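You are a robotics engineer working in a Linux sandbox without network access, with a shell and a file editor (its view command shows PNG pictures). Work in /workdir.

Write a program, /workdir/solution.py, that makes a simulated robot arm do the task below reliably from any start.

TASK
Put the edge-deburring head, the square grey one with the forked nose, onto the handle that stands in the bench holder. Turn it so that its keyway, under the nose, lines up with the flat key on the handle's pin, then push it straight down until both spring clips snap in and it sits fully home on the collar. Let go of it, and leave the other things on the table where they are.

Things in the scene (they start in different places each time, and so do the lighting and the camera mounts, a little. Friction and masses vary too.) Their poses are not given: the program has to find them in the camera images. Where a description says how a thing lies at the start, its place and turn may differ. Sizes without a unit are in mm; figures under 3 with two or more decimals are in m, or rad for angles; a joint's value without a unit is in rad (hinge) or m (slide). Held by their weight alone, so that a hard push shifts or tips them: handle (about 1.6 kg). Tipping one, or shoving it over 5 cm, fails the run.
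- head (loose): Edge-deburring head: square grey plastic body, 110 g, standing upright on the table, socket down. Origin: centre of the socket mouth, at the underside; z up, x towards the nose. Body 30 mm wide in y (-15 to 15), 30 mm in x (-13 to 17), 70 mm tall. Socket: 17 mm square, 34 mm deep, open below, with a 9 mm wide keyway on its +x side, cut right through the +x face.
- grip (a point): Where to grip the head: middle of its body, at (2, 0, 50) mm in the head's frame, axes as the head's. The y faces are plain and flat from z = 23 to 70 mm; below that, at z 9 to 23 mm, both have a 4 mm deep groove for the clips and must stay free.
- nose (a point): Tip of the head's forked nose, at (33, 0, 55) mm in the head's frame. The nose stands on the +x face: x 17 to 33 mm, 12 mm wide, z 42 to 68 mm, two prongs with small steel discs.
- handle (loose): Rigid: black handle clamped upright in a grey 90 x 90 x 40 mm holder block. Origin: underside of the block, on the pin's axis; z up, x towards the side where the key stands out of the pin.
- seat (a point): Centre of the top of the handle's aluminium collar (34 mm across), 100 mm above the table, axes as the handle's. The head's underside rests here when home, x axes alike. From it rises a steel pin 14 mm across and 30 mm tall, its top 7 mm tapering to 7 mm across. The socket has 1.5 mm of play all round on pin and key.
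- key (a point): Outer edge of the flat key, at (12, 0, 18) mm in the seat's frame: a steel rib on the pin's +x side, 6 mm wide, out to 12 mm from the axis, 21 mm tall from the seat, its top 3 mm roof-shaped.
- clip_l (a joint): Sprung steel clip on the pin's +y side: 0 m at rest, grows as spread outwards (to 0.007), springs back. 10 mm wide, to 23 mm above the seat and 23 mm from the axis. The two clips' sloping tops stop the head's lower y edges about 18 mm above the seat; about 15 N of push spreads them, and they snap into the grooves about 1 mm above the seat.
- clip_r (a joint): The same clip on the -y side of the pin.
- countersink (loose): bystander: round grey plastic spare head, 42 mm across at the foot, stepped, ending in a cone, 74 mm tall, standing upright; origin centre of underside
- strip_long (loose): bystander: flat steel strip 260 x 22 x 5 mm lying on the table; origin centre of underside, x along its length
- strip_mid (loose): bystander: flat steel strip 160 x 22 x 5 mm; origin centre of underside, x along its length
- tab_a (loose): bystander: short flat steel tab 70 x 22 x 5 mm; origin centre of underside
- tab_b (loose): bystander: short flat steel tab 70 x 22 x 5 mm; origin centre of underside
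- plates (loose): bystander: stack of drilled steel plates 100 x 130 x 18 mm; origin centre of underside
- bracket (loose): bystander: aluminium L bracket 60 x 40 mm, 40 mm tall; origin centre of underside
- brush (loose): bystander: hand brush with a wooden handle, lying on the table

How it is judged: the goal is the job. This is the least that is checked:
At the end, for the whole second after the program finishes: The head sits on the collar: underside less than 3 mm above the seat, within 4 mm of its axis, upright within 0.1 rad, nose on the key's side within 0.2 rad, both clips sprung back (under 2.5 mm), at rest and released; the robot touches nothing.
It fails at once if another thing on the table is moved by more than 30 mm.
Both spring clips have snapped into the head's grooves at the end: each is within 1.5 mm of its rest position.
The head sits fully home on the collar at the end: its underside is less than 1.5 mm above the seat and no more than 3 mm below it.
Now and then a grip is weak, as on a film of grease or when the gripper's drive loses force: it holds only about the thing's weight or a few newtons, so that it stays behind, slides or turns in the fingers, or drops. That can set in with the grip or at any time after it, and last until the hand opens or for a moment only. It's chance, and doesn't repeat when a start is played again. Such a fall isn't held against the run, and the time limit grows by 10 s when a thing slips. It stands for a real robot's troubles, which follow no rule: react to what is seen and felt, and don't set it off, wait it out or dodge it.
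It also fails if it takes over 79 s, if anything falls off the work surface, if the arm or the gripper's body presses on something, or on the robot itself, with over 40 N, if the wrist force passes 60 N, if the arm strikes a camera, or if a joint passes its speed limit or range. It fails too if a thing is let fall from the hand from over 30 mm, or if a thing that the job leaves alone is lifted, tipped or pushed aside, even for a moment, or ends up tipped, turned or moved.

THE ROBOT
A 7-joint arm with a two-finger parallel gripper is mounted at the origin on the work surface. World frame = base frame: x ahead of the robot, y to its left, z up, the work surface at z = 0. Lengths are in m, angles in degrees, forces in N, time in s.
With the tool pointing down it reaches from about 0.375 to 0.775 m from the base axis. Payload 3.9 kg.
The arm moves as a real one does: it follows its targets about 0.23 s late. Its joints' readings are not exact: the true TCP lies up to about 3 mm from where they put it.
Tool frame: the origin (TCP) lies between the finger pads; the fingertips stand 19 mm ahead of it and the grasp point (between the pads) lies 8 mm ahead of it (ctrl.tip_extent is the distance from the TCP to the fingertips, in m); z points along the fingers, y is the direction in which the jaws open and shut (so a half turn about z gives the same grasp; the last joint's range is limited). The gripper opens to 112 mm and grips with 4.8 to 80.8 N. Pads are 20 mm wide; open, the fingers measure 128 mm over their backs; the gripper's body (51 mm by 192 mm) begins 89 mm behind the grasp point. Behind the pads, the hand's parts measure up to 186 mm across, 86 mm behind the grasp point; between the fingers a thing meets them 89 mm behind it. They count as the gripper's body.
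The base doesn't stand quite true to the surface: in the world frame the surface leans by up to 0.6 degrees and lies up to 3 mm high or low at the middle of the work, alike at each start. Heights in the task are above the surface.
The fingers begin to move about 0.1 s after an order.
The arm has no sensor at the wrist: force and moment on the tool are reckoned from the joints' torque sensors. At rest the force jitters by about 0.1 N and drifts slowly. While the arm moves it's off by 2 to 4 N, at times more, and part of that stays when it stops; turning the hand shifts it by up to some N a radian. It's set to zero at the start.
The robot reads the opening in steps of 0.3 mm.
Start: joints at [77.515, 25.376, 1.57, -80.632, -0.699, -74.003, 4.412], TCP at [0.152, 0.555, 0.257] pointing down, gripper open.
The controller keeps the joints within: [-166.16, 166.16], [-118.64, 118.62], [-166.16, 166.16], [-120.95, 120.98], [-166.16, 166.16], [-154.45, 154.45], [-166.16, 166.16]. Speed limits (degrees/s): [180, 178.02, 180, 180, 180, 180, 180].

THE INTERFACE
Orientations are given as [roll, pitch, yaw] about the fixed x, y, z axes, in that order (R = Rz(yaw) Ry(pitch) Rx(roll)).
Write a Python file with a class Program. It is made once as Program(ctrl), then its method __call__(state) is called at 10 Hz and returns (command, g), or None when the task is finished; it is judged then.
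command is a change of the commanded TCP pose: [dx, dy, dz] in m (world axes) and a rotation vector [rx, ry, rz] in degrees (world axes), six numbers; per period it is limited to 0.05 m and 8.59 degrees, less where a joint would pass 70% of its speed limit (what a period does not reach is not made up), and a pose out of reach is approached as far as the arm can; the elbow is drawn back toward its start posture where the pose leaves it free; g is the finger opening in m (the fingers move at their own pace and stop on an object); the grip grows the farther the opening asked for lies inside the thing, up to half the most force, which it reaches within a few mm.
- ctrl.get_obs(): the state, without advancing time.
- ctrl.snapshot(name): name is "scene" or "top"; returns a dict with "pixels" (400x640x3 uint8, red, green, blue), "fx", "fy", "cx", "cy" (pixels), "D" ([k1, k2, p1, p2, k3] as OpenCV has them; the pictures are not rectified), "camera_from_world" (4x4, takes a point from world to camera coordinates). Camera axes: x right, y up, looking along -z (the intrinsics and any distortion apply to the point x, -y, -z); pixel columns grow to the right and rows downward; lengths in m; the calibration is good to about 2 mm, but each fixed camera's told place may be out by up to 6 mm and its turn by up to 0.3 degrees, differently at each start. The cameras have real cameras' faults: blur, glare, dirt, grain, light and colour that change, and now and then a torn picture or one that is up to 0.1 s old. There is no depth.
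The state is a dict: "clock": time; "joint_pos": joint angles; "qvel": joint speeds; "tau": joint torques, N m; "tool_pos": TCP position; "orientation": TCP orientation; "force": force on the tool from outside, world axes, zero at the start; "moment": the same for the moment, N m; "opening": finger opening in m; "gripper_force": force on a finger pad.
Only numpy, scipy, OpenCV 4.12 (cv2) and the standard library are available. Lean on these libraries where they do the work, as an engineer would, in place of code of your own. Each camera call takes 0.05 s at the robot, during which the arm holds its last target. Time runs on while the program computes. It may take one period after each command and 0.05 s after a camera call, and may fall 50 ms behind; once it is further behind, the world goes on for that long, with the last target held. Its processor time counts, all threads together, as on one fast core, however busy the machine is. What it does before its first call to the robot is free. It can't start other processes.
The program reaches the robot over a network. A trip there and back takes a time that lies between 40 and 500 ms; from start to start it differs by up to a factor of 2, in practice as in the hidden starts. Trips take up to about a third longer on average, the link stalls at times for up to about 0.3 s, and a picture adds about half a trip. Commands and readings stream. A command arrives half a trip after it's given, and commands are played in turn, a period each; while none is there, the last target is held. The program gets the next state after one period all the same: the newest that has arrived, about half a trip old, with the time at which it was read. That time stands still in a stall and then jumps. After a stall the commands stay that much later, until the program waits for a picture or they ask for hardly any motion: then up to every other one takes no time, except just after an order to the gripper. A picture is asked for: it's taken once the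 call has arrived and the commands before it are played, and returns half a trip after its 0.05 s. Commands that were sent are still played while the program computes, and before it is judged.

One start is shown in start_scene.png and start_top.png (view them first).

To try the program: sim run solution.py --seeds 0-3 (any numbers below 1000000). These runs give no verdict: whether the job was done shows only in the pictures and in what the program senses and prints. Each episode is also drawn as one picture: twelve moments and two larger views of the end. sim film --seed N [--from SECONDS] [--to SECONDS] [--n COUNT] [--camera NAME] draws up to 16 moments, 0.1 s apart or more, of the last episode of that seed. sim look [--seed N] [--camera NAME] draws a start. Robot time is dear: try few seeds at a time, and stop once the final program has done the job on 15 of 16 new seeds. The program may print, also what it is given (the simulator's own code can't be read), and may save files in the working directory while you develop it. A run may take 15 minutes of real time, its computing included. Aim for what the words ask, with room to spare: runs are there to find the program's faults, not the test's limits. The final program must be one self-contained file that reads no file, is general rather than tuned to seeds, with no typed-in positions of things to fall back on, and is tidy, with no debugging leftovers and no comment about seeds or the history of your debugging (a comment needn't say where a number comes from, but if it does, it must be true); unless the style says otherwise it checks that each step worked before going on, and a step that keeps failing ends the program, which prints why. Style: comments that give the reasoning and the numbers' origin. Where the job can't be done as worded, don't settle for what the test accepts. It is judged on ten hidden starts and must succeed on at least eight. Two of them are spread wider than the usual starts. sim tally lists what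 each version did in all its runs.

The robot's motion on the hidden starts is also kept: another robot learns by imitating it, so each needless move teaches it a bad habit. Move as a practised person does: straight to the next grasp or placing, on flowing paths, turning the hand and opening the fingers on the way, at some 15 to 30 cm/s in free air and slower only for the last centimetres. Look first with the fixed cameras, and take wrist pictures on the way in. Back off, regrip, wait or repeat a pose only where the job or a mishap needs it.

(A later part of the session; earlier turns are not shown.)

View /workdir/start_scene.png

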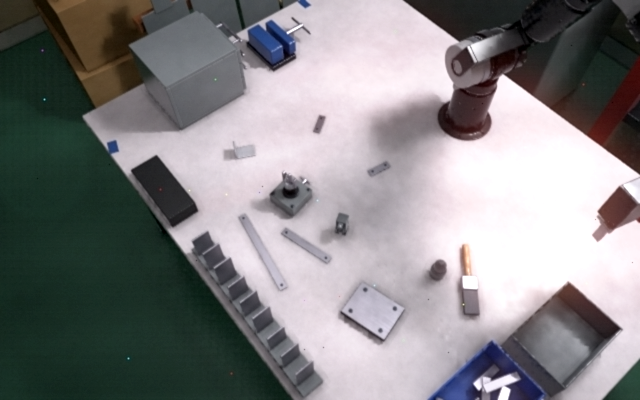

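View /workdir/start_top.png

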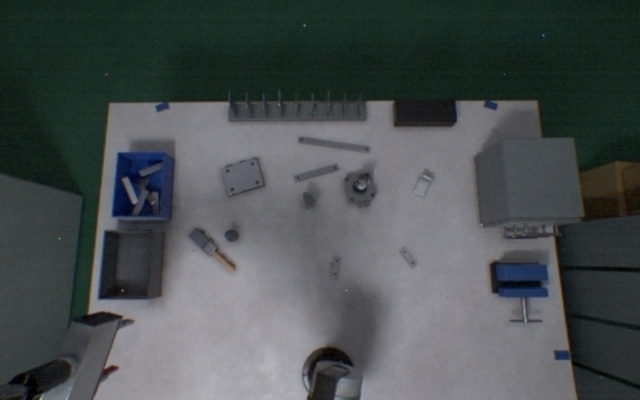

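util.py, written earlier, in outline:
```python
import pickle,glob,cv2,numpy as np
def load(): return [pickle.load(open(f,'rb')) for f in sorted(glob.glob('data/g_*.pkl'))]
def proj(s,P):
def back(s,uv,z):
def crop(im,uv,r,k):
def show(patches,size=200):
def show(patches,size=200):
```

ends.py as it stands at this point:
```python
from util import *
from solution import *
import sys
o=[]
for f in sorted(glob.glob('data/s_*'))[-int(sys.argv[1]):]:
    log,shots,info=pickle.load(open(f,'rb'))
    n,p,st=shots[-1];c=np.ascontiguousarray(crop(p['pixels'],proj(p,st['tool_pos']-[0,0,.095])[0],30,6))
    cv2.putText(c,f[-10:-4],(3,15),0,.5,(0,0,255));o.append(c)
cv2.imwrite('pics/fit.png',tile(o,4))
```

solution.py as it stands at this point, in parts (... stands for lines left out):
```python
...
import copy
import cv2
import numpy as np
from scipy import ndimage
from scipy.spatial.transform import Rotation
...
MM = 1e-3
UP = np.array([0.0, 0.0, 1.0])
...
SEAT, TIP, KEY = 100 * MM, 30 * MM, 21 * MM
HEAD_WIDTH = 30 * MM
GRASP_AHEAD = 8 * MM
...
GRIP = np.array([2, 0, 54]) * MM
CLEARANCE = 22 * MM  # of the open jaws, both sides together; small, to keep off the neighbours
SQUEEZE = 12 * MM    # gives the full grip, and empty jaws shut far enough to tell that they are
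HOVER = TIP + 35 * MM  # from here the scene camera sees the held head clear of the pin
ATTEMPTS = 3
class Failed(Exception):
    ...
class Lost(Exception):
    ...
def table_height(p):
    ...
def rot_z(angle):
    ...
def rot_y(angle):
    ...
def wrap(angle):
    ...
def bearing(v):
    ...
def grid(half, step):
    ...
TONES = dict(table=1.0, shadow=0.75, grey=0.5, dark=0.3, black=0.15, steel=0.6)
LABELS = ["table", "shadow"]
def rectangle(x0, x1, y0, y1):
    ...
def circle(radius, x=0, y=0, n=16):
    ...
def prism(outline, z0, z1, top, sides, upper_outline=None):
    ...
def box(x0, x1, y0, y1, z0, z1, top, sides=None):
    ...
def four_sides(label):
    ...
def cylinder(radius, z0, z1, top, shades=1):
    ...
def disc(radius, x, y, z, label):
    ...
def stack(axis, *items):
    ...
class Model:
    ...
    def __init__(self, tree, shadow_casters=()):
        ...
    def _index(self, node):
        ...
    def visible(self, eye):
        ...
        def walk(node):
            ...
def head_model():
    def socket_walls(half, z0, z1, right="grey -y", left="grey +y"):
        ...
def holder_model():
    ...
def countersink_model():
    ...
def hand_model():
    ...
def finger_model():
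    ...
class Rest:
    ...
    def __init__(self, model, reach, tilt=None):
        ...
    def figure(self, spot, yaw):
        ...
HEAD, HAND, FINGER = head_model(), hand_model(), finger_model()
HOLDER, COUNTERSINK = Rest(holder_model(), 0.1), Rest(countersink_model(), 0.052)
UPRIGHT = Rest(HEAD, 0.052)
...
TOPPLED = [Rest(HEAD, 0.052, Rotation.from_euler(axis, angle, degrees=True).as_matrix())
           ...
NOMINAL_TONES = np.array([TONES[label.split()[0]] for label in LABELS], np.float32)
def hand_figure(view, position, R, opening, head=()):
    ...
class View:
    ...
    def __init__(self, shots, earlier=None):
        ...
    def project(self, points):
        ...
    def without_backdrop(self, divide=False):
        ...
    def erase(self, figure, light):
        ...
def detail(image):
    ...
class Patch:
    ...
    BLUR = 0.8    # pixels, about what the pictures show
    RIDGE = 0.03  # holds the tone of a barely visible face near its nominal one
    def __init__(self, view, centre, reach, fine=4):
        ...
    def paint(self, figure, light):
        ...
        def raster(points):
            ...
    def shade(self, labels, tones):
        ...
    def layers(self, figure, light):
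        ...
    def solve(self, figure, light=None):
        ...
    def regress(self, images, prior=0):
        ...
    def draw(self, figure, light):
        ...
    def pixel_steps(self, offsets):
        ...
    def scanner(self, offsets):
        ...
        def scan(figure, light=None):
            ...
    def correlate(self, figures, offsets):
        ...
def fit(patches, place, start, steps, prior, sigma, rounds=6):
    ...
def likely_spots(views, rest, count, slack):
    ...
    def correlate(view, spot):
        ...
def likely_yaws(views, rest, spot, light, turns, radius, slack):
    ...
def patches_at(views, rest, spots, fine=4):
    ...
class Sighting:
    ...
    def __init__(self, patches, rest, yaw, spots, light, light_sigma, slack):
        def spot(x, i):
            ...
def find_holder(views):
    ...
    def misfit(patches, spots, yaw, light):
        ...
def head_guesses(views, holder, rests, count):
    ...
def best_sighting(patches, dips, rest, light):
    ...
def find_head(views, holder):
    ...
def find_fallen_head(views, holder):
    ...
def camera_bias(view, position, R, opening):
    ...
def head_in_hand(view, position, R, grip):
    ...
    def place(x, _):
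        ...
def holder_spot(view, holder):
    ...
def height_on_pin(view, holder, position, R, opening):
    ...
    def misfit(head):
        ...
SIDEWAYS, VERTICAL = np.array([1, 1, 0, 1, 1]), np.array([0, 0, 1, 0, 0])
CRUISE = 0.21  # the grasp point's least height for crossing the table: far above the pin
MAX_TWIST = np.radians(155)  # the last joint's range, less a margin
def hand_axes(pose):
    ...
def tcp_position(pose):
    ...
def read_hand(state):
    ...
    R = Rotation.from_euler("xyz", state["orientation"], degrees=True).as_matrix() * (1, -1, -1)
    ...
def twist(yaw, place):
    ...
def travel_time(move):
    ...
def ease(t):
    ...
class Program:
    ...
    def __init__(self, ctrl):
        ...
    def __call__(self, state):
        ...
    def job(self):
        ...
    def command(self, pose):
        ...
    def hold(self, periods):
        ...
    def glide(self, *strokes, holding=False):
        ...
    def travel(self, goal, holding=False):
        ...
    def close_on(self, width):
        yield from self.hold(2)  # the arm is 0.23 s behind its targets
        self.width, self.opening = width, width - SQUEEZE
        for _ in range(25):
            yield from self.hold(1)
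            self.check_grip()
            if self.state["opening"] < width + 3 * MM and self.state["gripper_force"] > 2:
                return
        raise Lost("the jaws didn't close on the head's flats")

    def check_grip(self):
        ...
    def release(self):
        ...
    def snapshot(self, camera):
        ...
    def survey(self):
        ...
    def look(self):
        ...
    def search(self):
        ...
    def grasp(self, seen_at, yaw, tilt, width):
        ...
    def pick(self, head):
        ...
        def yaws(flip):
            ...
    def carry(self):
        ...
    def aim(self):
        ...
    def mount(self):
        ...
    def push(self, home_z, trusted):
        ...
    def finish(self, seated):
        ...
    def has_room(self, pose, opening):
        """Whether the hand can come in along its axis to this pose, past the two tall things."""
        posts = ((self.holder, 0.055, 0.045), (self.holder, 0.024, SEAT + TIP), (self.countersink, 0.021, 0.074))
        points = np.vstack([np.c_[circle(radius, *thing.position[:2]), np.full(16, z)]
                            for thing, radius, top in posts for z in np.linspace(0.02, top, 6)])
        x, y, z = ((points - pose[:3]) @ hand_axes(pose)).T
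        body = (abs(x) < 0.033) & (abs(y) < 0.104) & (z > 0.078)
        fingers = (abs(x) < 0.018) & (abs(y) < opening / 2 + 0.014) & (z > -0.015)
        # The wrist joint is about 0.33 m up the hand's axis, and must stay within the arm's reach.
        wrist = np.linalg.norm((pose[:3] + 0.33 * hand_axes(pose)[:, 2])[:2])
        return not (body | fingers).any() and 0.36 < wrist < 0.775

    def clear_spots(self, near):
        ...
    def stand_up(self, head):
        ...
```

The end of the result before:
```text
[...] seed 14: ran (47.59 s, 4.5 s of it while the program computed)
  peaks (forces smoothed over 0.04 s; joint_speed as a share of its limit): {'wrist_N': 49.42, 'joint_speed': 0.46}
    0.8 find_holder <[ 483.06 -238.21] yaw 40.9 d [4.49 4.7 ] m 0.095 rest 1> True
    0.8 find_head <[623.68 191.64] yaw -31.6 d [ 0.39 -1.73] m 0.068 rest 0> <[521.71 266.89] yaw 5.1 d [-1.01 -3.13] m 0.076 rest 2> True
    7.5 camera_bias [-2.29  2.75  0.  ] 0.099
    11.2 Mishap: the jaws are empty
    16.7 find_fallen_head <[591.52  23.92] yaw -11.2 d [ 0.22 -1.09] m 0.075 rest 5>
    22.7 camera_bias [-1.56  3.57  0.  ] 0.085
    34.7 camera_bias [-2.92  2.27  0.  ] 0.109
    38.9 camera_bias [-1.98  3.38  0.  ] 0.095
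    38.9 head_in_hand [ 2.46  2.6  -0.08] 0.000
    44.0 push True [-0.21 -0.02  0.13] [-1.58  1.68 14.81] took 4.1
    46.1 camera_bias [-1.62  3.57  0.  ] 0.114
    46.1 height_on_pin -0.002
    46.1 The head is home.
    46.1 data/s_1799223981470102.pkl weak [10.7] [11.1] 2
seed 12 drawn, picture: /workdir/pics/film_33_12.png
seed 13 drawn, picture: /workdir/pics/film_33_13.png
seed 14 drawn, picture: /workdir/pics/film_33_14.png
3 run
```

```bash
cd /workdir; sim film --seed 14 --from 20 --to 36 --n 16; python3 - <<'E'
from util import *
from solution import *
log,shots,info=pickle.load(open('data/s_1799223981470102.pkl','rb'))
for st,c,tag,g,_ in log:
    if np.linalg.norm(st['force'])>14: print(round(st['clock'],1),c*[1e3,1e3,1e3,57,57],read_hand(st)[0]*1e3,st['force'],st['opening'],st['joint_pos'].round())
E
```

View /workdir/pics/film_33_12.png

```text
picture: /workdir/pics/part_3_14.png
9.1 [627.86 186.98  58.6  -31.39   0.  ] [627.83 187.04  53.4 ] [-4.91  2.14 21.61] 0.029899999999999996 [ 23.  46.  -4. -77.   4. -58.  49.]
9.2 [627.86 186.98  71.1  -31.39   0.  ] [628.29 187.02  53.42] [-4.67  1.44 21.05] 0.029899999999999996 [ 22.  46.  -4. -77.   4. -58.  49.]
9.3 [627.86 186.98  89.51 -31.39   0.  ] [628.34 187.04  53.4 ] [-4.21  1.95 22.58] 0.029899999999999996 [ 22.  46.  -4. -77.   3. -58.  49.]
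9.4 [627.86 186.98 111.87 -31.39   0.  ] [628.32 187.02  53.39] [-3.12  1.89 21.68] 0.029899999999999996 [ 22.  46.  -4. -77.   3. -58.  49.]
9.5 [627.66 186.38 136.2  -31.29   0.  ] [628.31 187.04  53.43] [-2.08  1.97 17.79] 0.029899999999999996 [ 22.  46.  -3. -77.   3. -58.  50.]
24.5 [589.31   0.18  61.82  78.42 -34.82] [589.43   0.81  21.31] [-1.43 -2.51 16.14] 0.0455 [ -22.   45.    9.  -91.   37.  -54. -119.]
24.6 [589.31   0.18  87.53  78.42 -34.82] [589.5    0.93  21.29] [-1.66 -3.49 19.94] 0.0455 [ -22.   45.    9.  -91.   37.  -54. -119.]
24.7 [589.01  -0.05 115.5   78.42 -34.59] [589.56   1.03  21.28] [-1.17 -3.76 22.72] 0.0455 [ -22.   45.    9.  -92.   37.  -54. -119.]
36.4 [464.88 -92.65  71.2  -11.01   0.  ] [465.14 -91.56  54.34] [-4.75  5.32 24.47] 0.029899999999999996 [   3.   31.  -13. -108.   10.  -42.   -4.]
36.5 [464.88 -92.65  89.73 -11.01   0.  ] [465.22 -91.6   54.29] [-8.64  8.02 42.76] 0.029899999999999996 [   3.   31.  -13. -108.   10.  -42.   -4.]
36.6 [464.88 -92.65 112.22 -11.01   0.  ] [465.25 -91.61  54.27] [-9.49  8.34 45.47] 0.029899999999999996 [   3.   31.  -13. -108.   10.  -42.   -4.]
36.7 [465.02 -93.54 136.7  -10.7    0.  ] [465.48 -91.75  54.31] [-7.64  6.36 35.96] 0.029899999999999996 [   3.   31.  -13. -108.   10.  -42.   -4.]
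43.0 [ 486.38 -243.96  156.44   40.69    0.  ] [ 487.23 -244.35  167.05] [-0.99  0.99 15.94] 0.029899999999999996 [-22.  26.  -1. -93.   1. -61. -64.]
44.3 [ 486.17 -243.98  157.62   40.69    0.  ] [ 486.36 -244.1   154.59] [-2.95  2.46 18.68] 0.029899999999999996 [-22.  27.  -1. -93.   1. -60. -64.]
```

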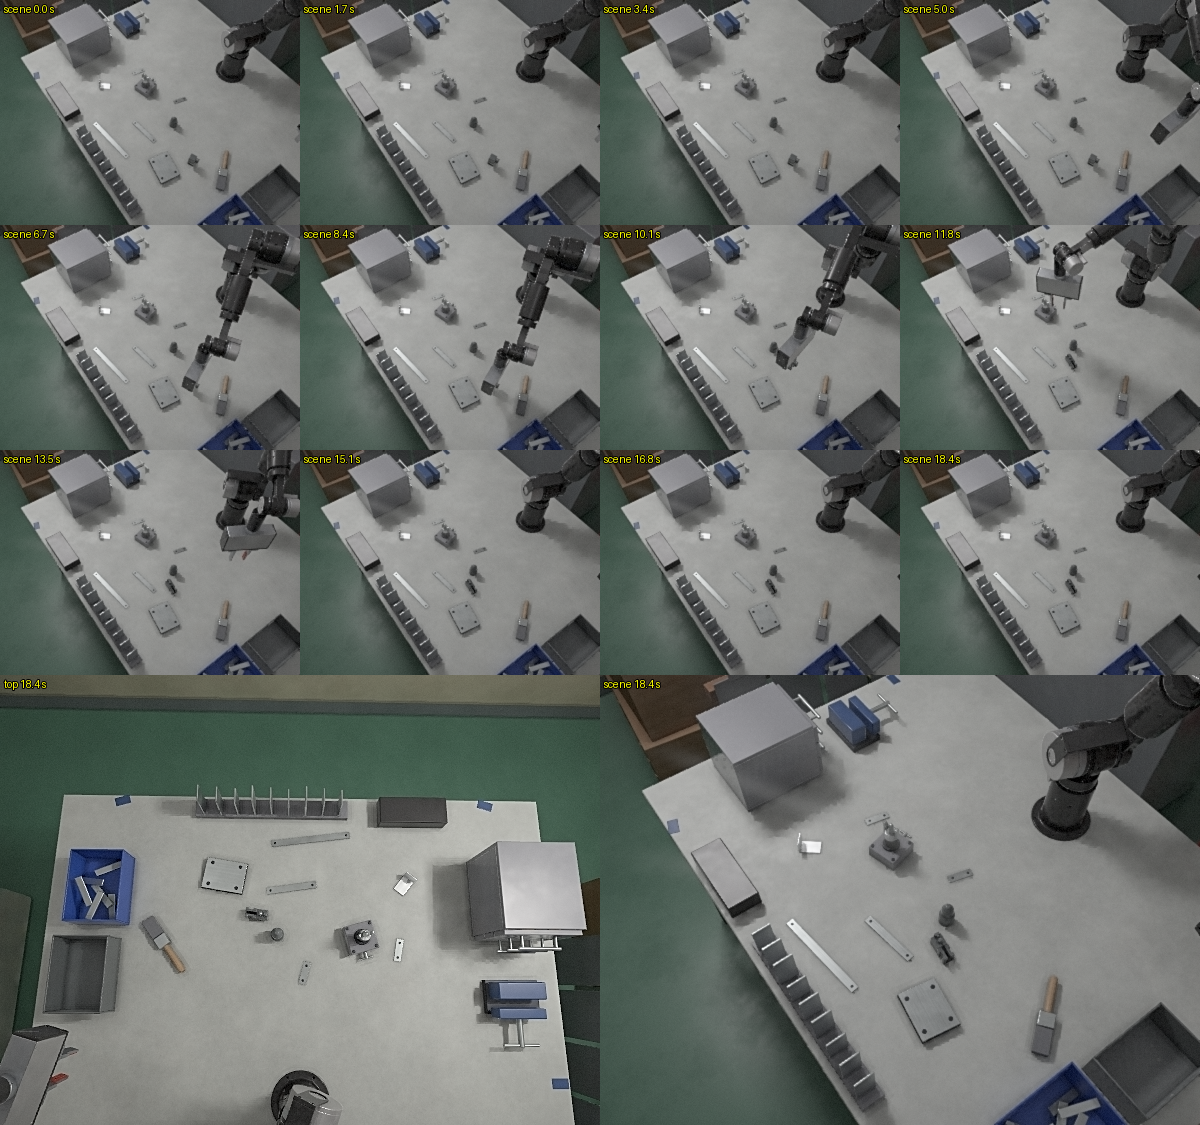

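```bash
cd /workdir; cat > t15.py <<'E'
from util import *
from solution import *
import sys
for f in sorted(glob.glob('data/s_*'))[-int(sys.argv[1]):]:
    log,shots,info=pickle.load(open(f,'rb'))
    for i in range(1,len(log)):
        if log[i][0]['gripper_force']>2 and log[i-1][0]['gripper_force']==0:
            z=log[i-2][0]['force'][2];zc=log[i-2][1][2]
            print(f[-10:-4],'z',np.array([read_hand(l[0])[0][2]-zc for l in log[i-3:i+7]])*1e3,'F',np.array([l[0]['force'][2]-z for l in log[i-1:i+7]]).round())
E
python3 t15.py 11
```

View /workdir/pics/part_3_14.png

```text
547811 z [1.94 1.41 1.15 1.08 1.08 0.72 0.51 0.41 0.36 0.97] F [ 0.  4.  7.  0.  0.  0.  0. -1.]
547811 z [2.   1.47 1.16 1.12 1.11 1.1  1.09 1.08 1.08 1.35] F [ 0.  3.  7. 10. 11. 13. 14. -2.]
693813 z [1.8  1.29 1.03 0.89 0.86 0.84 0.83 0.81 0.79 1.28] F [ 0.  5. 10. 15. 19. 24. 27. -1.]
696955 z [ 1.43  0.31 -0.72 -1.01 -0.98 -0.98 -0.97 -0.96 -0.87  1.94] F [ 0. 25. 21. 19. 18. 17.  0. -3.]
380681 z [2.49 1.39 0.74 0.22 0.13 0.06 0.08 0.1  0.08 0.12] F [-0.  6. 28. 42. 41. 39. 38. 31.]
831105 z [2.4  1.44 0.9  0.5  0.44 0.4  0.36 0.37 0.39 0.5 ] F [ 0.  5. 19. 31. 42. 38. 36.  3.]
871604 z [2.36 1.42 0.84 0.44 0.39 0.35 0.33 0.33 0.36 0.51] F [ 0.  6. 19. 31. 39. 34. 28. -2.]
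289241 z [1.36 1.1  0.98 0.95 0.93 0.94 0.93 0.93 0.93 1.28] F [ 0.  1.  1.  2.  3.  3.  4. -2.]
371686 z [ 1.87  0.61 -0.56 -1.12 -1.12 -1.1  -1.11 -1.11 -1.06  0.32] F [ 0. 23. 21. 19. 18. 18.  6. -2.]
371686 z [1.76 1.22 0.86 0.73 0.72 0.72 0.72 0.73 0.77 2.15] F [ 0.  6.  8. 10. 12. 10.  3. -2.]
470102 z [2.5  1.49 0.94 0.4  0.34 0.29 0.27 0.31 0.53 4.44] F [-0.  5. 25. 43. 46. 36. -2. -3.]
```

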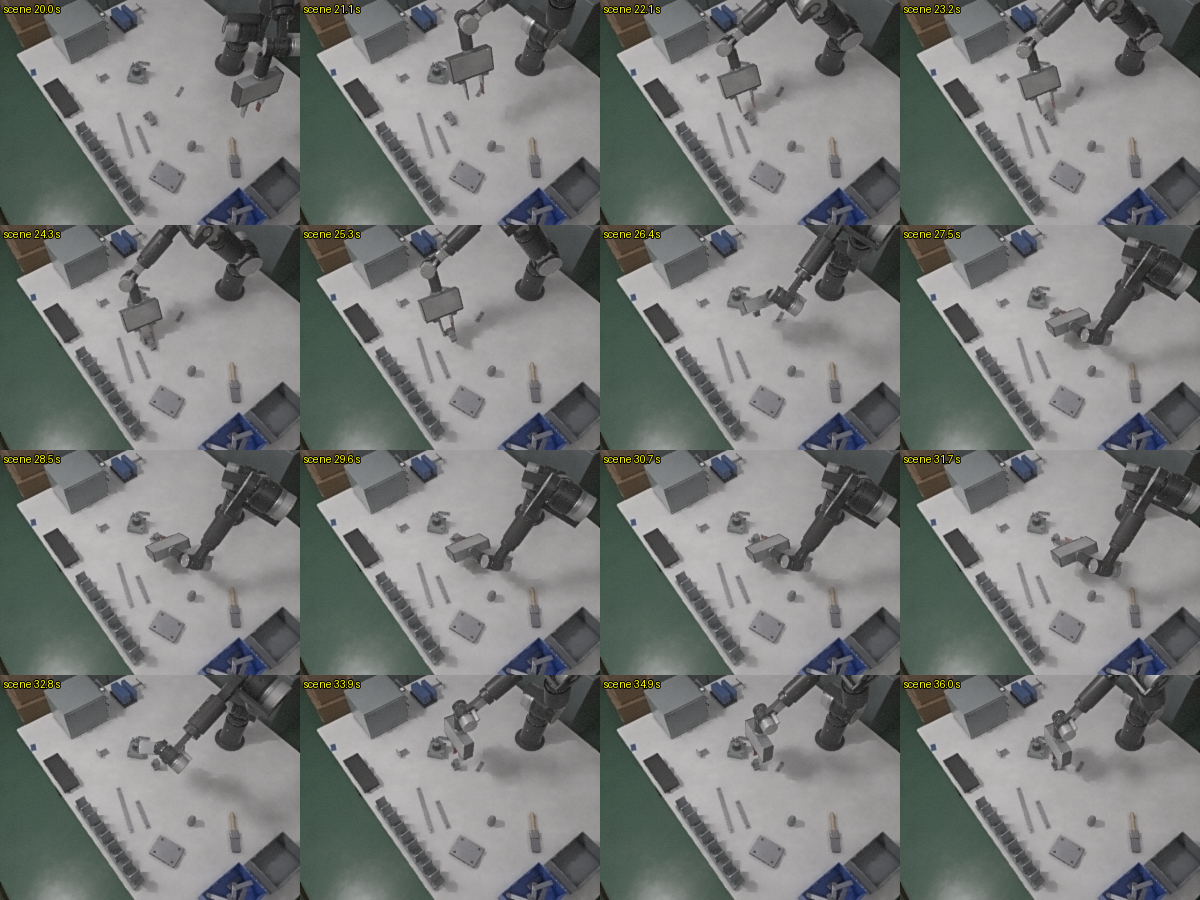

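```bash
cd /workdir; python3 - <<'E'
s=open('solution.py').read()
s=s.replace('''        for _ in range(25):
            yield from self.hold(1)
            self.check_grip()''','''        for period in range(25):
            # An arm still creeping down would press the gripped head on the table with up to
            # 45 N, so the target eases up by a millimetre while the jaws close.
            yield self.command(self.pose + (0.35 * MM if period < 3 else 0) * VERTICAL)
            self.check_grip()''')
s=s.replace('''        posts = ((self.holder, 0.055, 0.045), (self.holder, 0.024, SEAT + TIP), (self.countersink, 0.021, 0.074))
''','''        posts = ((self.holder, 0.055, 0.045), (self.holder, 0.024, SEAT + TIP),  # radius, height
                 (self.countersink, 0.021, 0.03), (self.countersink, 0.017, 0.056),
                 (self.countersink, 0.008, 0.074))
''')
s=s.replace("fingers = (abs(x) < 0.018) & (abs(y) < opening / 2 + 0.014) & (z > -0.015)","fingers = (abs(x) < 0.015 + 0.07 * z) & (abs(y) < opening / 2 + 0.012 + 0.05 * z) & (z > -0.015)")
s=s.replace("        body = (abs(x)","        # The hand's parts, with a margin of 4 mm at the tapering fingers and 8 mm at the body.\n        body = (abs(x)")
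open('solution.py','w').write(s)
E
cat > inj_b.py <<'E'

_Dev = Program
class Program(_Dev):
    _n = 0
    def aim(s):
        if s._n == 0 and MODE == 'hover':      # drop from the hover
            s._n = 1
            yield from s.hold(6)
            for _ in range(3): yield np.zeros(6), 0.04
        home, ok = yield from super().aim()
        if s._n == 0 and MODE == 'miss':
            s._n = 1; home = home + [0.0, 0.009, 0, 0, 0]
        if s._n == 0 and MODE == 'taper':
            s._n = 1; home = home + [0.003, -0.0025, 0, 0, 0]
        return home, ok
    def pick(s, head):
        if s._n == 0 and MODE == 'low':        # head hangs 12 mm low
            s._n = 1
            head.spots = [head.spots[0] + 0.012 * UP] * 2
            yield from super().pick(head); s.grip = GRIP
        elif s._n == 0 and MODE == 'turned':   # head pitched in the hand
            s._n = 1
            g = s.grasp; s.grasp = lambda p, y, t, w: g(p, y, 0.25, w)
            yield from super().pick(head); s.grasp = g
        else:
            yield from super().pick(head)
E
cat solution.py dev_tail.py inj_drop.py > inj.py; sim run inj.py --seeds 12 | grep -v -e printed:
i=15; for m in hover miss taper low turned; do (cat solution.py dev_tail.py inj_b.py; echo "MODE='$m'") > inj.py; echo == $m; sim run inj.py --seeds $i | grep -v -e printed: -e '1 run'; i=$((i+1)); done; python3 t15.py 6
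```

```text
seed 12: ran (18.12 s, 3.48 s of it while the program computed)
  peaks (forces smoothed over 0.04 s; joint_speed as a share of its limit): {'wrist_N': 2.57, 'joint_speed': 0.3}
    0.8 find_holder <[ 477.88 -178.83] yaw 15.0 d [ 5.21 -2.52] m 0.085 rest 1> True
    0.8 find_head <[552.05 300.54] yaw 113.7 d [-0.63  1.4 ] m 0.060 rest 0> <[492.85  87.36] yaw -3.9 d [-1.43 -0.7 ] m 0.068 rest 2> True
    7.0 camera_bias [ 0.97 -0.68  0.  ] 0.084
    10.7 Mishap: the jaws are empty
    15.8 find_fallen_head <[509.02 137.64] yaw 45.9 d [-2.11 -1.63] m 0.118 rest 3>
    15.8 Giving up: the head lies where the hand can't get at it
    15.8 data/s_1799224090627588.pkl weak [] [] 0
seed 12 drawn, picture: /workdir/pics/film_34_12.png
1 run
== hover
seed 15: ran (23.63 s, 2.65 s of it while the program computed)
  peaks (forces smoothed over 0.04 s; joint_speed as a share of its limit): {'wrist_N': 9.9, 'joint_speed': 0.5}
    1.2 find_holder <[ 660.31 -145.46] yaw 10.6 d [-0.45  3.24] m 0.072 rest 1> True
    1.2 find_head <[589.49  95.83] yaw -82.3 d [ 1.1  -0.54] m 0.068 rest 0> <[494.58 300.75] yaw -3.5 d [ 0.37 -2.8 ] m 0.063 rest 2> True
    7.0 camera_bias [-2.49  1.69  0.  ] 0.131
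    13.0 camera_bias [-2.42  1.52  0.  ] 0.099
    13.0 Mishap: the jaws are empty
    15.3 camera_bias [-1.94  2.1   0.  ] 0.095
    15.3 height_on_pin None
    21.0 find_fallen_head <[ 842.28 -180.54] yaw -118.6 d [-0.8  -0.54] m 0.106 rest 6>
    21.0 Giving up: the head lies where the hand can't get at it
    21.0 data/s_1799224113025646.pkl weak [] [] 0
seed 15 drawn, picture: /workdir/pics/film_35_15.png
== miss
seed 16: ran (25.02 s, 1.99 s of it while the program computed)
  peaks (forces smoothed over 0.04 s; joint_speed as a share of its limit): {'wrist_N': 42.34, 'joint_speed': 0.25}
    1.0 find_holder <[ 567.89 -106.11] yaw 22.5 d [ 7.18 15.5 ] m 0.086 rest 1> True
    1.0 find_head <[353.45 399.39] yaw 94.1 d [-0.21 -1.09] m 0.077 rest 0> <[515.91  35.69] yaw 8.3 d [-1.79 -0.27] m 0.060 rest 2> True
    5.1 camera_bias [-0.38  0.91  0.  ] 0.054
    11.2 camera_bias [-1.13  2.79  0.  ] 0.089
    11.2 head_in_hand [-1.01 -0.01 -0.03] 0.001
    13.3 push True [ 0.6   0.22 29.14] [-1.31  1.87 17.86] took 0.9
    13.3 Mishap: the head stops 29 mm above the seat
    15.4 camera_bias [-0.97  2.38  0.  ] 0.086
    15.4 head_in_hand [-1.06  0.21  0.02] 0.001
    21.2 push True [ 0.05  0.37 -0.2 ] [-1.85 -0.64 10.63] took 4.6
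    23.4 camera_bias [-0.88  2.38  0.  ] 0.075
    23.4 height_on_pin -0.002
    23.4 The head is home.
    23.4 data/s_1799224146841689.pkl weak [] [] 0
seed 16 drawn, picture: /workdir/pics/film_36_16.png
== taper
seed 17: ran (21.71 s, 3.72 s of it while the program computed)
  peaks (forces smoothed over 0.04 s; joint_speed as a share of its limit): {'wrist_N': 36.69, 'joint_speed': 0.19}
    0.8 find_holder <[ 591.1  -116.17] yaw 22.6 d [14.67 -5.07] m 0.077 rest 1> True
    0.8 find_head <[496.73  93.94] yaw 62.8 d [ 0.05 -0.59] m 0.050 rest 0> <[517.55 244.64] yaw 12.0 d [-2.56 -1.24] m 0.057 rest 2> True
    8.1 camera_bias [-3.08 -0.04  0.  ] 0.109
    12.7 camera_bias [-3.    0.05  0.  ] 0.090
    12.7 head_in_hand [-1.44  2.05 -0.03] 0.001
    17.9 push True [0.49 0.44 0.08] [-4.18  3.61 15.66] took 4.1
    20.1 camera_bias [-1.66  0.49  0.  ] 0.072
    20.1 height_on_pin -0.002
    20.1 The head is home.
    20.1 data/s_1799224178084015.pkl weak [] [] 0
seed 17 drawn, picture: /workdir/pics/film_37_17.png
== low
seed 18: ran (28.41 s, 2.63 s of it while the program computed)
  peaks (forces smoothed over 0.04 s; joint_speed as a share of its limit): {'wrist_N': 15.62, 'joint_speed': 0.55}
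    1.0 find_holder <[ 509.53 -196.85] yaw 11.7 d [2.15 5.46] m 0.072 rest 1> True
    1.0 find_head <[604.59  72.79] yaw -75.5 d [0.94 0.56] m 0.057 rest 0> <[509.75 262.18] yaw -5.6 d [ 1.68 -0.56] m 0.117 rest 2> True
    7.5 camera_bias [-0.01  2.89  0.  ] 0.119
    12.3 camera_bias [0.98 5.12 0.  ] 0.081
    12.3 head_in_hand [ 3.59  6.55 -0.12] 0.000
    15.6 push True [ 0.62 -0.42 23.33] [-1.04  0.87 15.79] took 2.2
    15.6 Mishap: the head stops 23 mm above the seat
    17.6 camera_bias [-0.38  3.48  0.  ] 0.082
    17.6 head_in_hand [ 3.5   5.93 -0.13] -0.000
    20.8 push True [ 0.56 -0.35 23.43] [-1.27  2.98 15.39] took 2.1
    20.8 Mishap: the head stops 23 mm above the seat
    22.8 camera_bias [-0.27  3.72  0.  ] 0.079
    22.8 head_in_hand [ 3.66  5.85 -0.12] 0.000
    25.8 push True [ 0.37 -0.43 23.58] [-1.22  2.03 13.22] took 2.0
    25.8 Mishap: the head stops 24 mm above the seat
    26.8 Giving up: the head doesn't go over the pin and its key
    26.8 data/s_1799224205893335.pkl weak [] [] 0
seed 18 drawn, picture: /workdir/pics/film_38_18.png
== turned
seed 19: ran (27.0 s, 2.51 s of it while the program computed)
  peaks (forces smoothed over 0.04 s; joint_speed as a share of its limit): {'wrist_N': 21.07, 'joint_speed': 0.42}
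    0.9 find_holder <[441.89 -80.11] yaw 11.2 d [-8.19 -3.94] m 0.082 rest 1> True
    0.9 find_head <[483.37 122.24] yaw -136.8 d [ 0.82 -0.03] m 0.052 rest 0> <[506.62 323.1 ] yaw -10.3 d [-0.51  0.09] m 0.073 rest 2> True
    8.2 camera_bias [-2.96  0.66  0.  ] 0.053
    14.2 camera_bias [-2.2   1.77  0.  ] 0.078
    14.2 head_in_hand [-1.65 -1.2  -7.05] -0.188
    14.2 Mishap: the head has turned in the fingers
    16.1 camera_bias [-3.   -0.52  0.  ] 0.108
    16.1 head_in_hand [-0.22 -0.73 -1.82] -0.238
    23.3 push True [ 0.04  0.41 -1.61] [-0.16  1.43 11.95] took 6.1
    25.5 camera_bias [-2.28  0.94  0.  ] 0.100
    25.5 height_on_pin -0.002
    25.5 The head is home.
    25.5 data/s_1799224243360269.pkl weak [] [] 0
seed 19 drawn, picture: /workdir/pics/film_39_19.png
025646 z [ 0.95 -0.65 -1.76 -2.37 -2.36 -2.35 -2.35 -2.35 -2.35 -2.26] F [ 0. 10.  7.  7.  7.  7.  7. -2.]
084015 z [ 0.57  0.17 -0.23 -0.38 -0.42 -0.46 -0.47 -0.46 -0.37  1.6 ] F [-0. 10. 22. 32. 33. 30.  9. -2.]
893335 z [ 1.28 -0.12 -1.45 -2.25 -2.24 -2.22 -2.22 -2.23 -2.19 -0.72] F [ 0. 15. 11.  9.  9.  9.  3. -1.]
360269 z [ 0.68  0.22  0.11  0.07  0.07  0.05  0.03  0.01 -0.    0.82] F [-0.  2.  5.  8. 13. 20. 21. -3.]
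```

```bash
cd /workdir; cat > t16.py <<'E'
from util import *
from solution import *
import sys,os
S=[]
for f in sorted(glob.glob('data/[rs]_*')):
    log,shots,info=pickle.load(open(f,'rb'))
    e=None
    for n,p,st in shots[2:]:
        if n=='scene' and abs(st['opening']-.03)<.001 and st['tool_pos'][2]>.2:
            e=e or View([shots[0][1]]);v=View([p],e);pos,R=read_hand(st);b,_=camera_bias(v,pos,R,.03)
            S.append((f[-10:-4],v,pos+b,R@rot_z(info['flip']),info['grip']));break
def run(s,fake):
    name,view,position,R,grip=s;grip=grip-[0,0,fake]
    def place(x,_):
        turn=rot_y(x[3]);return hand_figure(view,position,R,HEAD_WIDTH,[(HEAD,position+R@(x[:3]-turn@grip),R@turn)]),None
    patch=Patch(view,position-0.03*R[:,2],0.06);steps,rest=[MM,MM,MM,.03],np.zeros(4)
    firm,m0=fit([patch],place,rest,steps,rest,[.5*MM,.5*MM,.2*MM,.002])
    starts=[np.array([0,0,-sl,pi]) for sl in np.arange(0,25,6)*MM for pi in(-.5,-.25,0,.25,.5)]
    start=min(starts,key=lambda x:patch.solve(*place(x,0)))
    loose,m1=fit([patch],place,start,steps,rest,[.5*MM,.5*MM,.02,.15],8)
    u=(1e3,1e3,1e3,57);return f'{(firm*u).round(1)} {(loose*u).round(1)} {m1/m0:.2f}',patch
o=[]
for s in S:
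    a,p=run(s,0);print(s[0],round(np.degrees(bearing(s[3][:,0]))),a,'|',run(s,.008)[0]);o.append(show([p],200))
cv2.imwrite('pics/fit.png',tile(o,3))
E
export OPENBLAS_NUM_THREADS=1; python3 t16.py
```

View /workdir/pics/fit.png

```text
491529 12 [-0.2  1.1 -0.1  0. ] [-0.5  0.5 -3.   2.8] 0.96 | [ 0.9  2.1 -0.3 -0. ] [ -0.6   0.8 -10.4   2.5] 0.75
Traceback (most recent call last):
  File "/workdir/t16.py", line 24, in <module>
    a,p=run(s,0);print(s[0],round(np.degrees(bearing(s[3][:,0]))),a,'|',run(s,.008)[0]);o.append(show([p],200))
                                                                                                 ~~~~^^^^^^^^^
  File "/workdir/util.py", line 27, in show
    for a in (p.raw,p.drawn,p.error*2+.5):
                    ^^^^^^^
AttributeError: 'Patch' object has no attribute 'drawn'. Did you mean: 'draw'?
```

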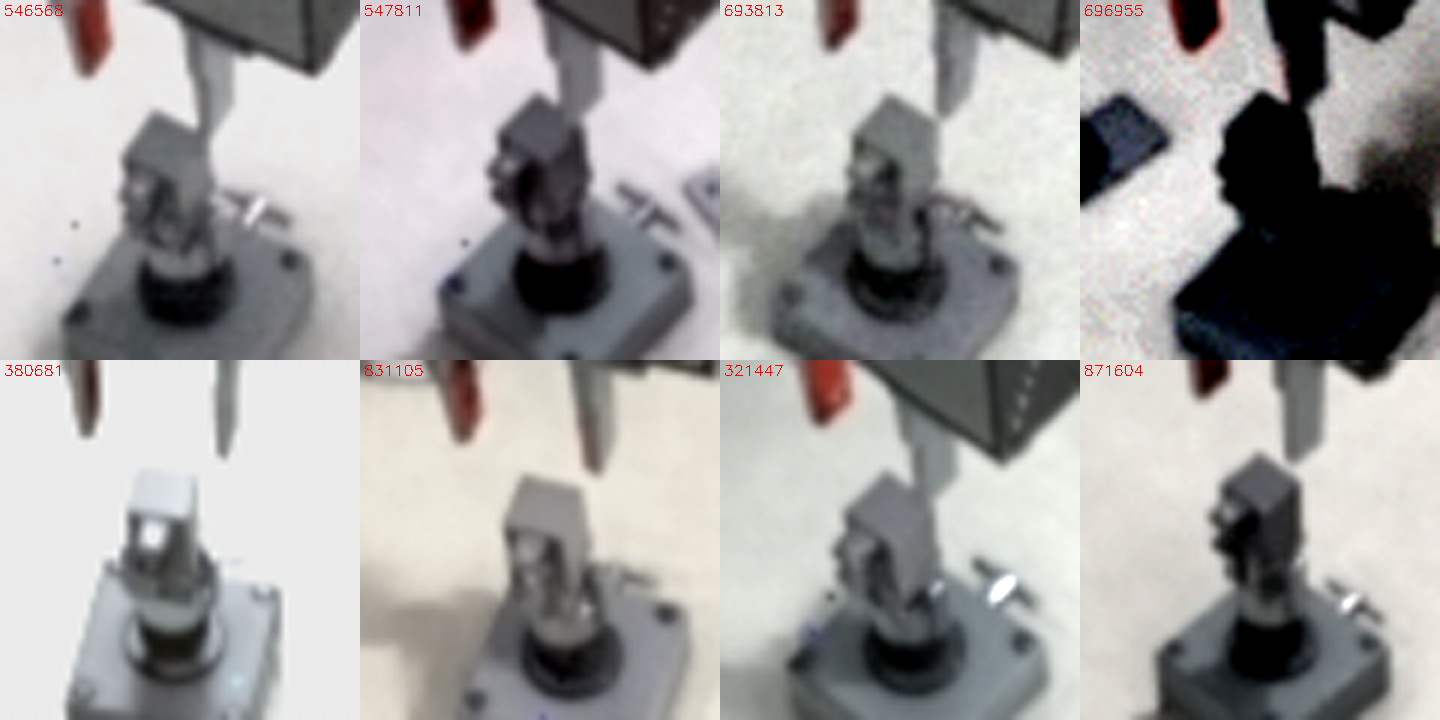

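```bash
cd /workdir; sed -i 's/(p.raw,p.drawn,p.error\*2+.5)/(p.seen*2+.2,(p.seen-p.error)*2+.2,p.error*2+.5)/' util.py; export OPENBLAS_NUM_THREADS=1; python3 t16.py
```

View /workdir/pics/fit.png

```text
491529 12 [-0.2  1.1 -0.1  0. ] [-0.5  0.5 -3.   2.8] 0.96 | [ 0.9  2.1 -0.3 -0. ] [ -0.6   0.8 -10.4   2.5] 0.75
496137 31 [ 0.2  0.4 -0.1 -0. ] [-0.1  0.1 -2.6  1. ] 0.99 | [ 0.3  1.  -0.1 -0. ] [ -0.2   0.2 -10.4   0.7] 0.81
499358 44 [ 0.4  1.4 -0.1  0. ] [-0.   1.1 -1.3  4.5] 0.86 | [ 2.1  1.5 -0.2  0. ] [-0.   1.2 -8.4  4.5] 0.75
510829 9 [ 0.2  0.3 -0.1  0. ] [ 0.2 -0.1 -2.1  1.8] 0.97 | [ 0.5  0.8 -0.1 -0. ] [ 0.2  0.1 -9.5  1.6] 0.71
546568 23 [-0.6  1.4 -0.   0. ] [-0.7  1.  -2.3  2.2] 0.98 | [ 0.6  2.2 -0.2 -0. ] [ -1.1   1.  -10.6   1.6] 0.80
547811 12 [-0.9 -0.1  0.1  0. ] [-0.5  0.2  0.9  0.9] 0.98 | [ 0.8  2.1 -0.2 -0. ] [-0.4  0.5 -6.4  0.9] 0.88
693813 19 [-0.5  1.  -0.   0. ] [-0.5  0.6 -1.7  4.1] 0.92 | [ 0.5  1.7 -0.2  0. ] [-0.5  0.8 -8.7  4.1] 0.84
696955 17 [-0.5  0.6 -0.   0. ] [ 0.1 -0.  -1.1  2.8] 0.93 | [ 0.8  1.2 -0.2  0. ] [-0.   0.1 -8.8  2.9] 0.73
380681 38 [-0.6  0.5  0.   0.1] [-0.1  0.5  1.9  3. ] 0.89 | [ 1.5  1.2 -0.2  0.1] [-0.2  0.5 -5.8  3. ] 0.76
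831105 37 [ 1.2  1.2 -0.2  0. ] [-0.1 -0.2 -7.5  2.9] 0.84 | [ 0.8  0.8 -0.1 -0. ] [ -0.2  -0.  -14.9   3. ] 0.60
321447 14 [-0.5 -0.4  0.1  0.1] [-0.1 -0.2 -0.   1.2] 0.98 | [ 1.1  1.1 -0.2 -0. ] [ 0.   0.1 -6.8  1.4] 0.88
871604 10 [-1.3  0.8  0.   0. ] [-0.8  0.8  0.4  2.3] 0.95 | [ 0.1  1.8 -0.2  0. ] [-0.9  0.9 -7.4  2.6] 0.71
371686 19 [-0.6 -0.3  0.1  0. ] [ 0.1 -0.2  1.5  2.5] 0.96 | [ 0.6  1.1 -0.1  0. ] [-0.1 -0.1 -6.2  2.7] 0.92
470102 41 [ 0.8  1.3 -0.2  0. ] [-0.3  0.7 -5.7  5.1] 0.85 | [ 0.5  0.8 -0.1 -0. ] [ -0.3   0.8 -12.6   4.8] 0.62
841689 23 [-0.5  0.3  0.   0. ] [-0.5 -0.4 -3.3  3.5] 0.96 | [ 1.2  1.9 -0.3 -0. ] [-0.1  0.  -9.9  3.7] 0.80
084015 23 [-0.7  0.8 -0.   0.1] [-0.6  0.8 -1.5  4. ] 0.91 | [ 0.7  1.8 -0.2  0. ] [-0.4  1.1 -8.   3.9] 0.84
893335 12 [ 0.   0.8 -0.1 -0. ] [ -0.6   0.6 -11.9   1.9] 0.78 | [ 0.2  0.6 -0.1 -0. ] [ -0.7   0.7 -19.7   2. ] 0.73
360269 11 [ 1.2 -0.8 -0.1 -0. ] [ -0.5  -0.4  -4.2 -10.3] 0.72 | [ 1.   0.2 -0.1 -0. ] [ -0.   -0.5 -13.3 -11.8] 0.61
```

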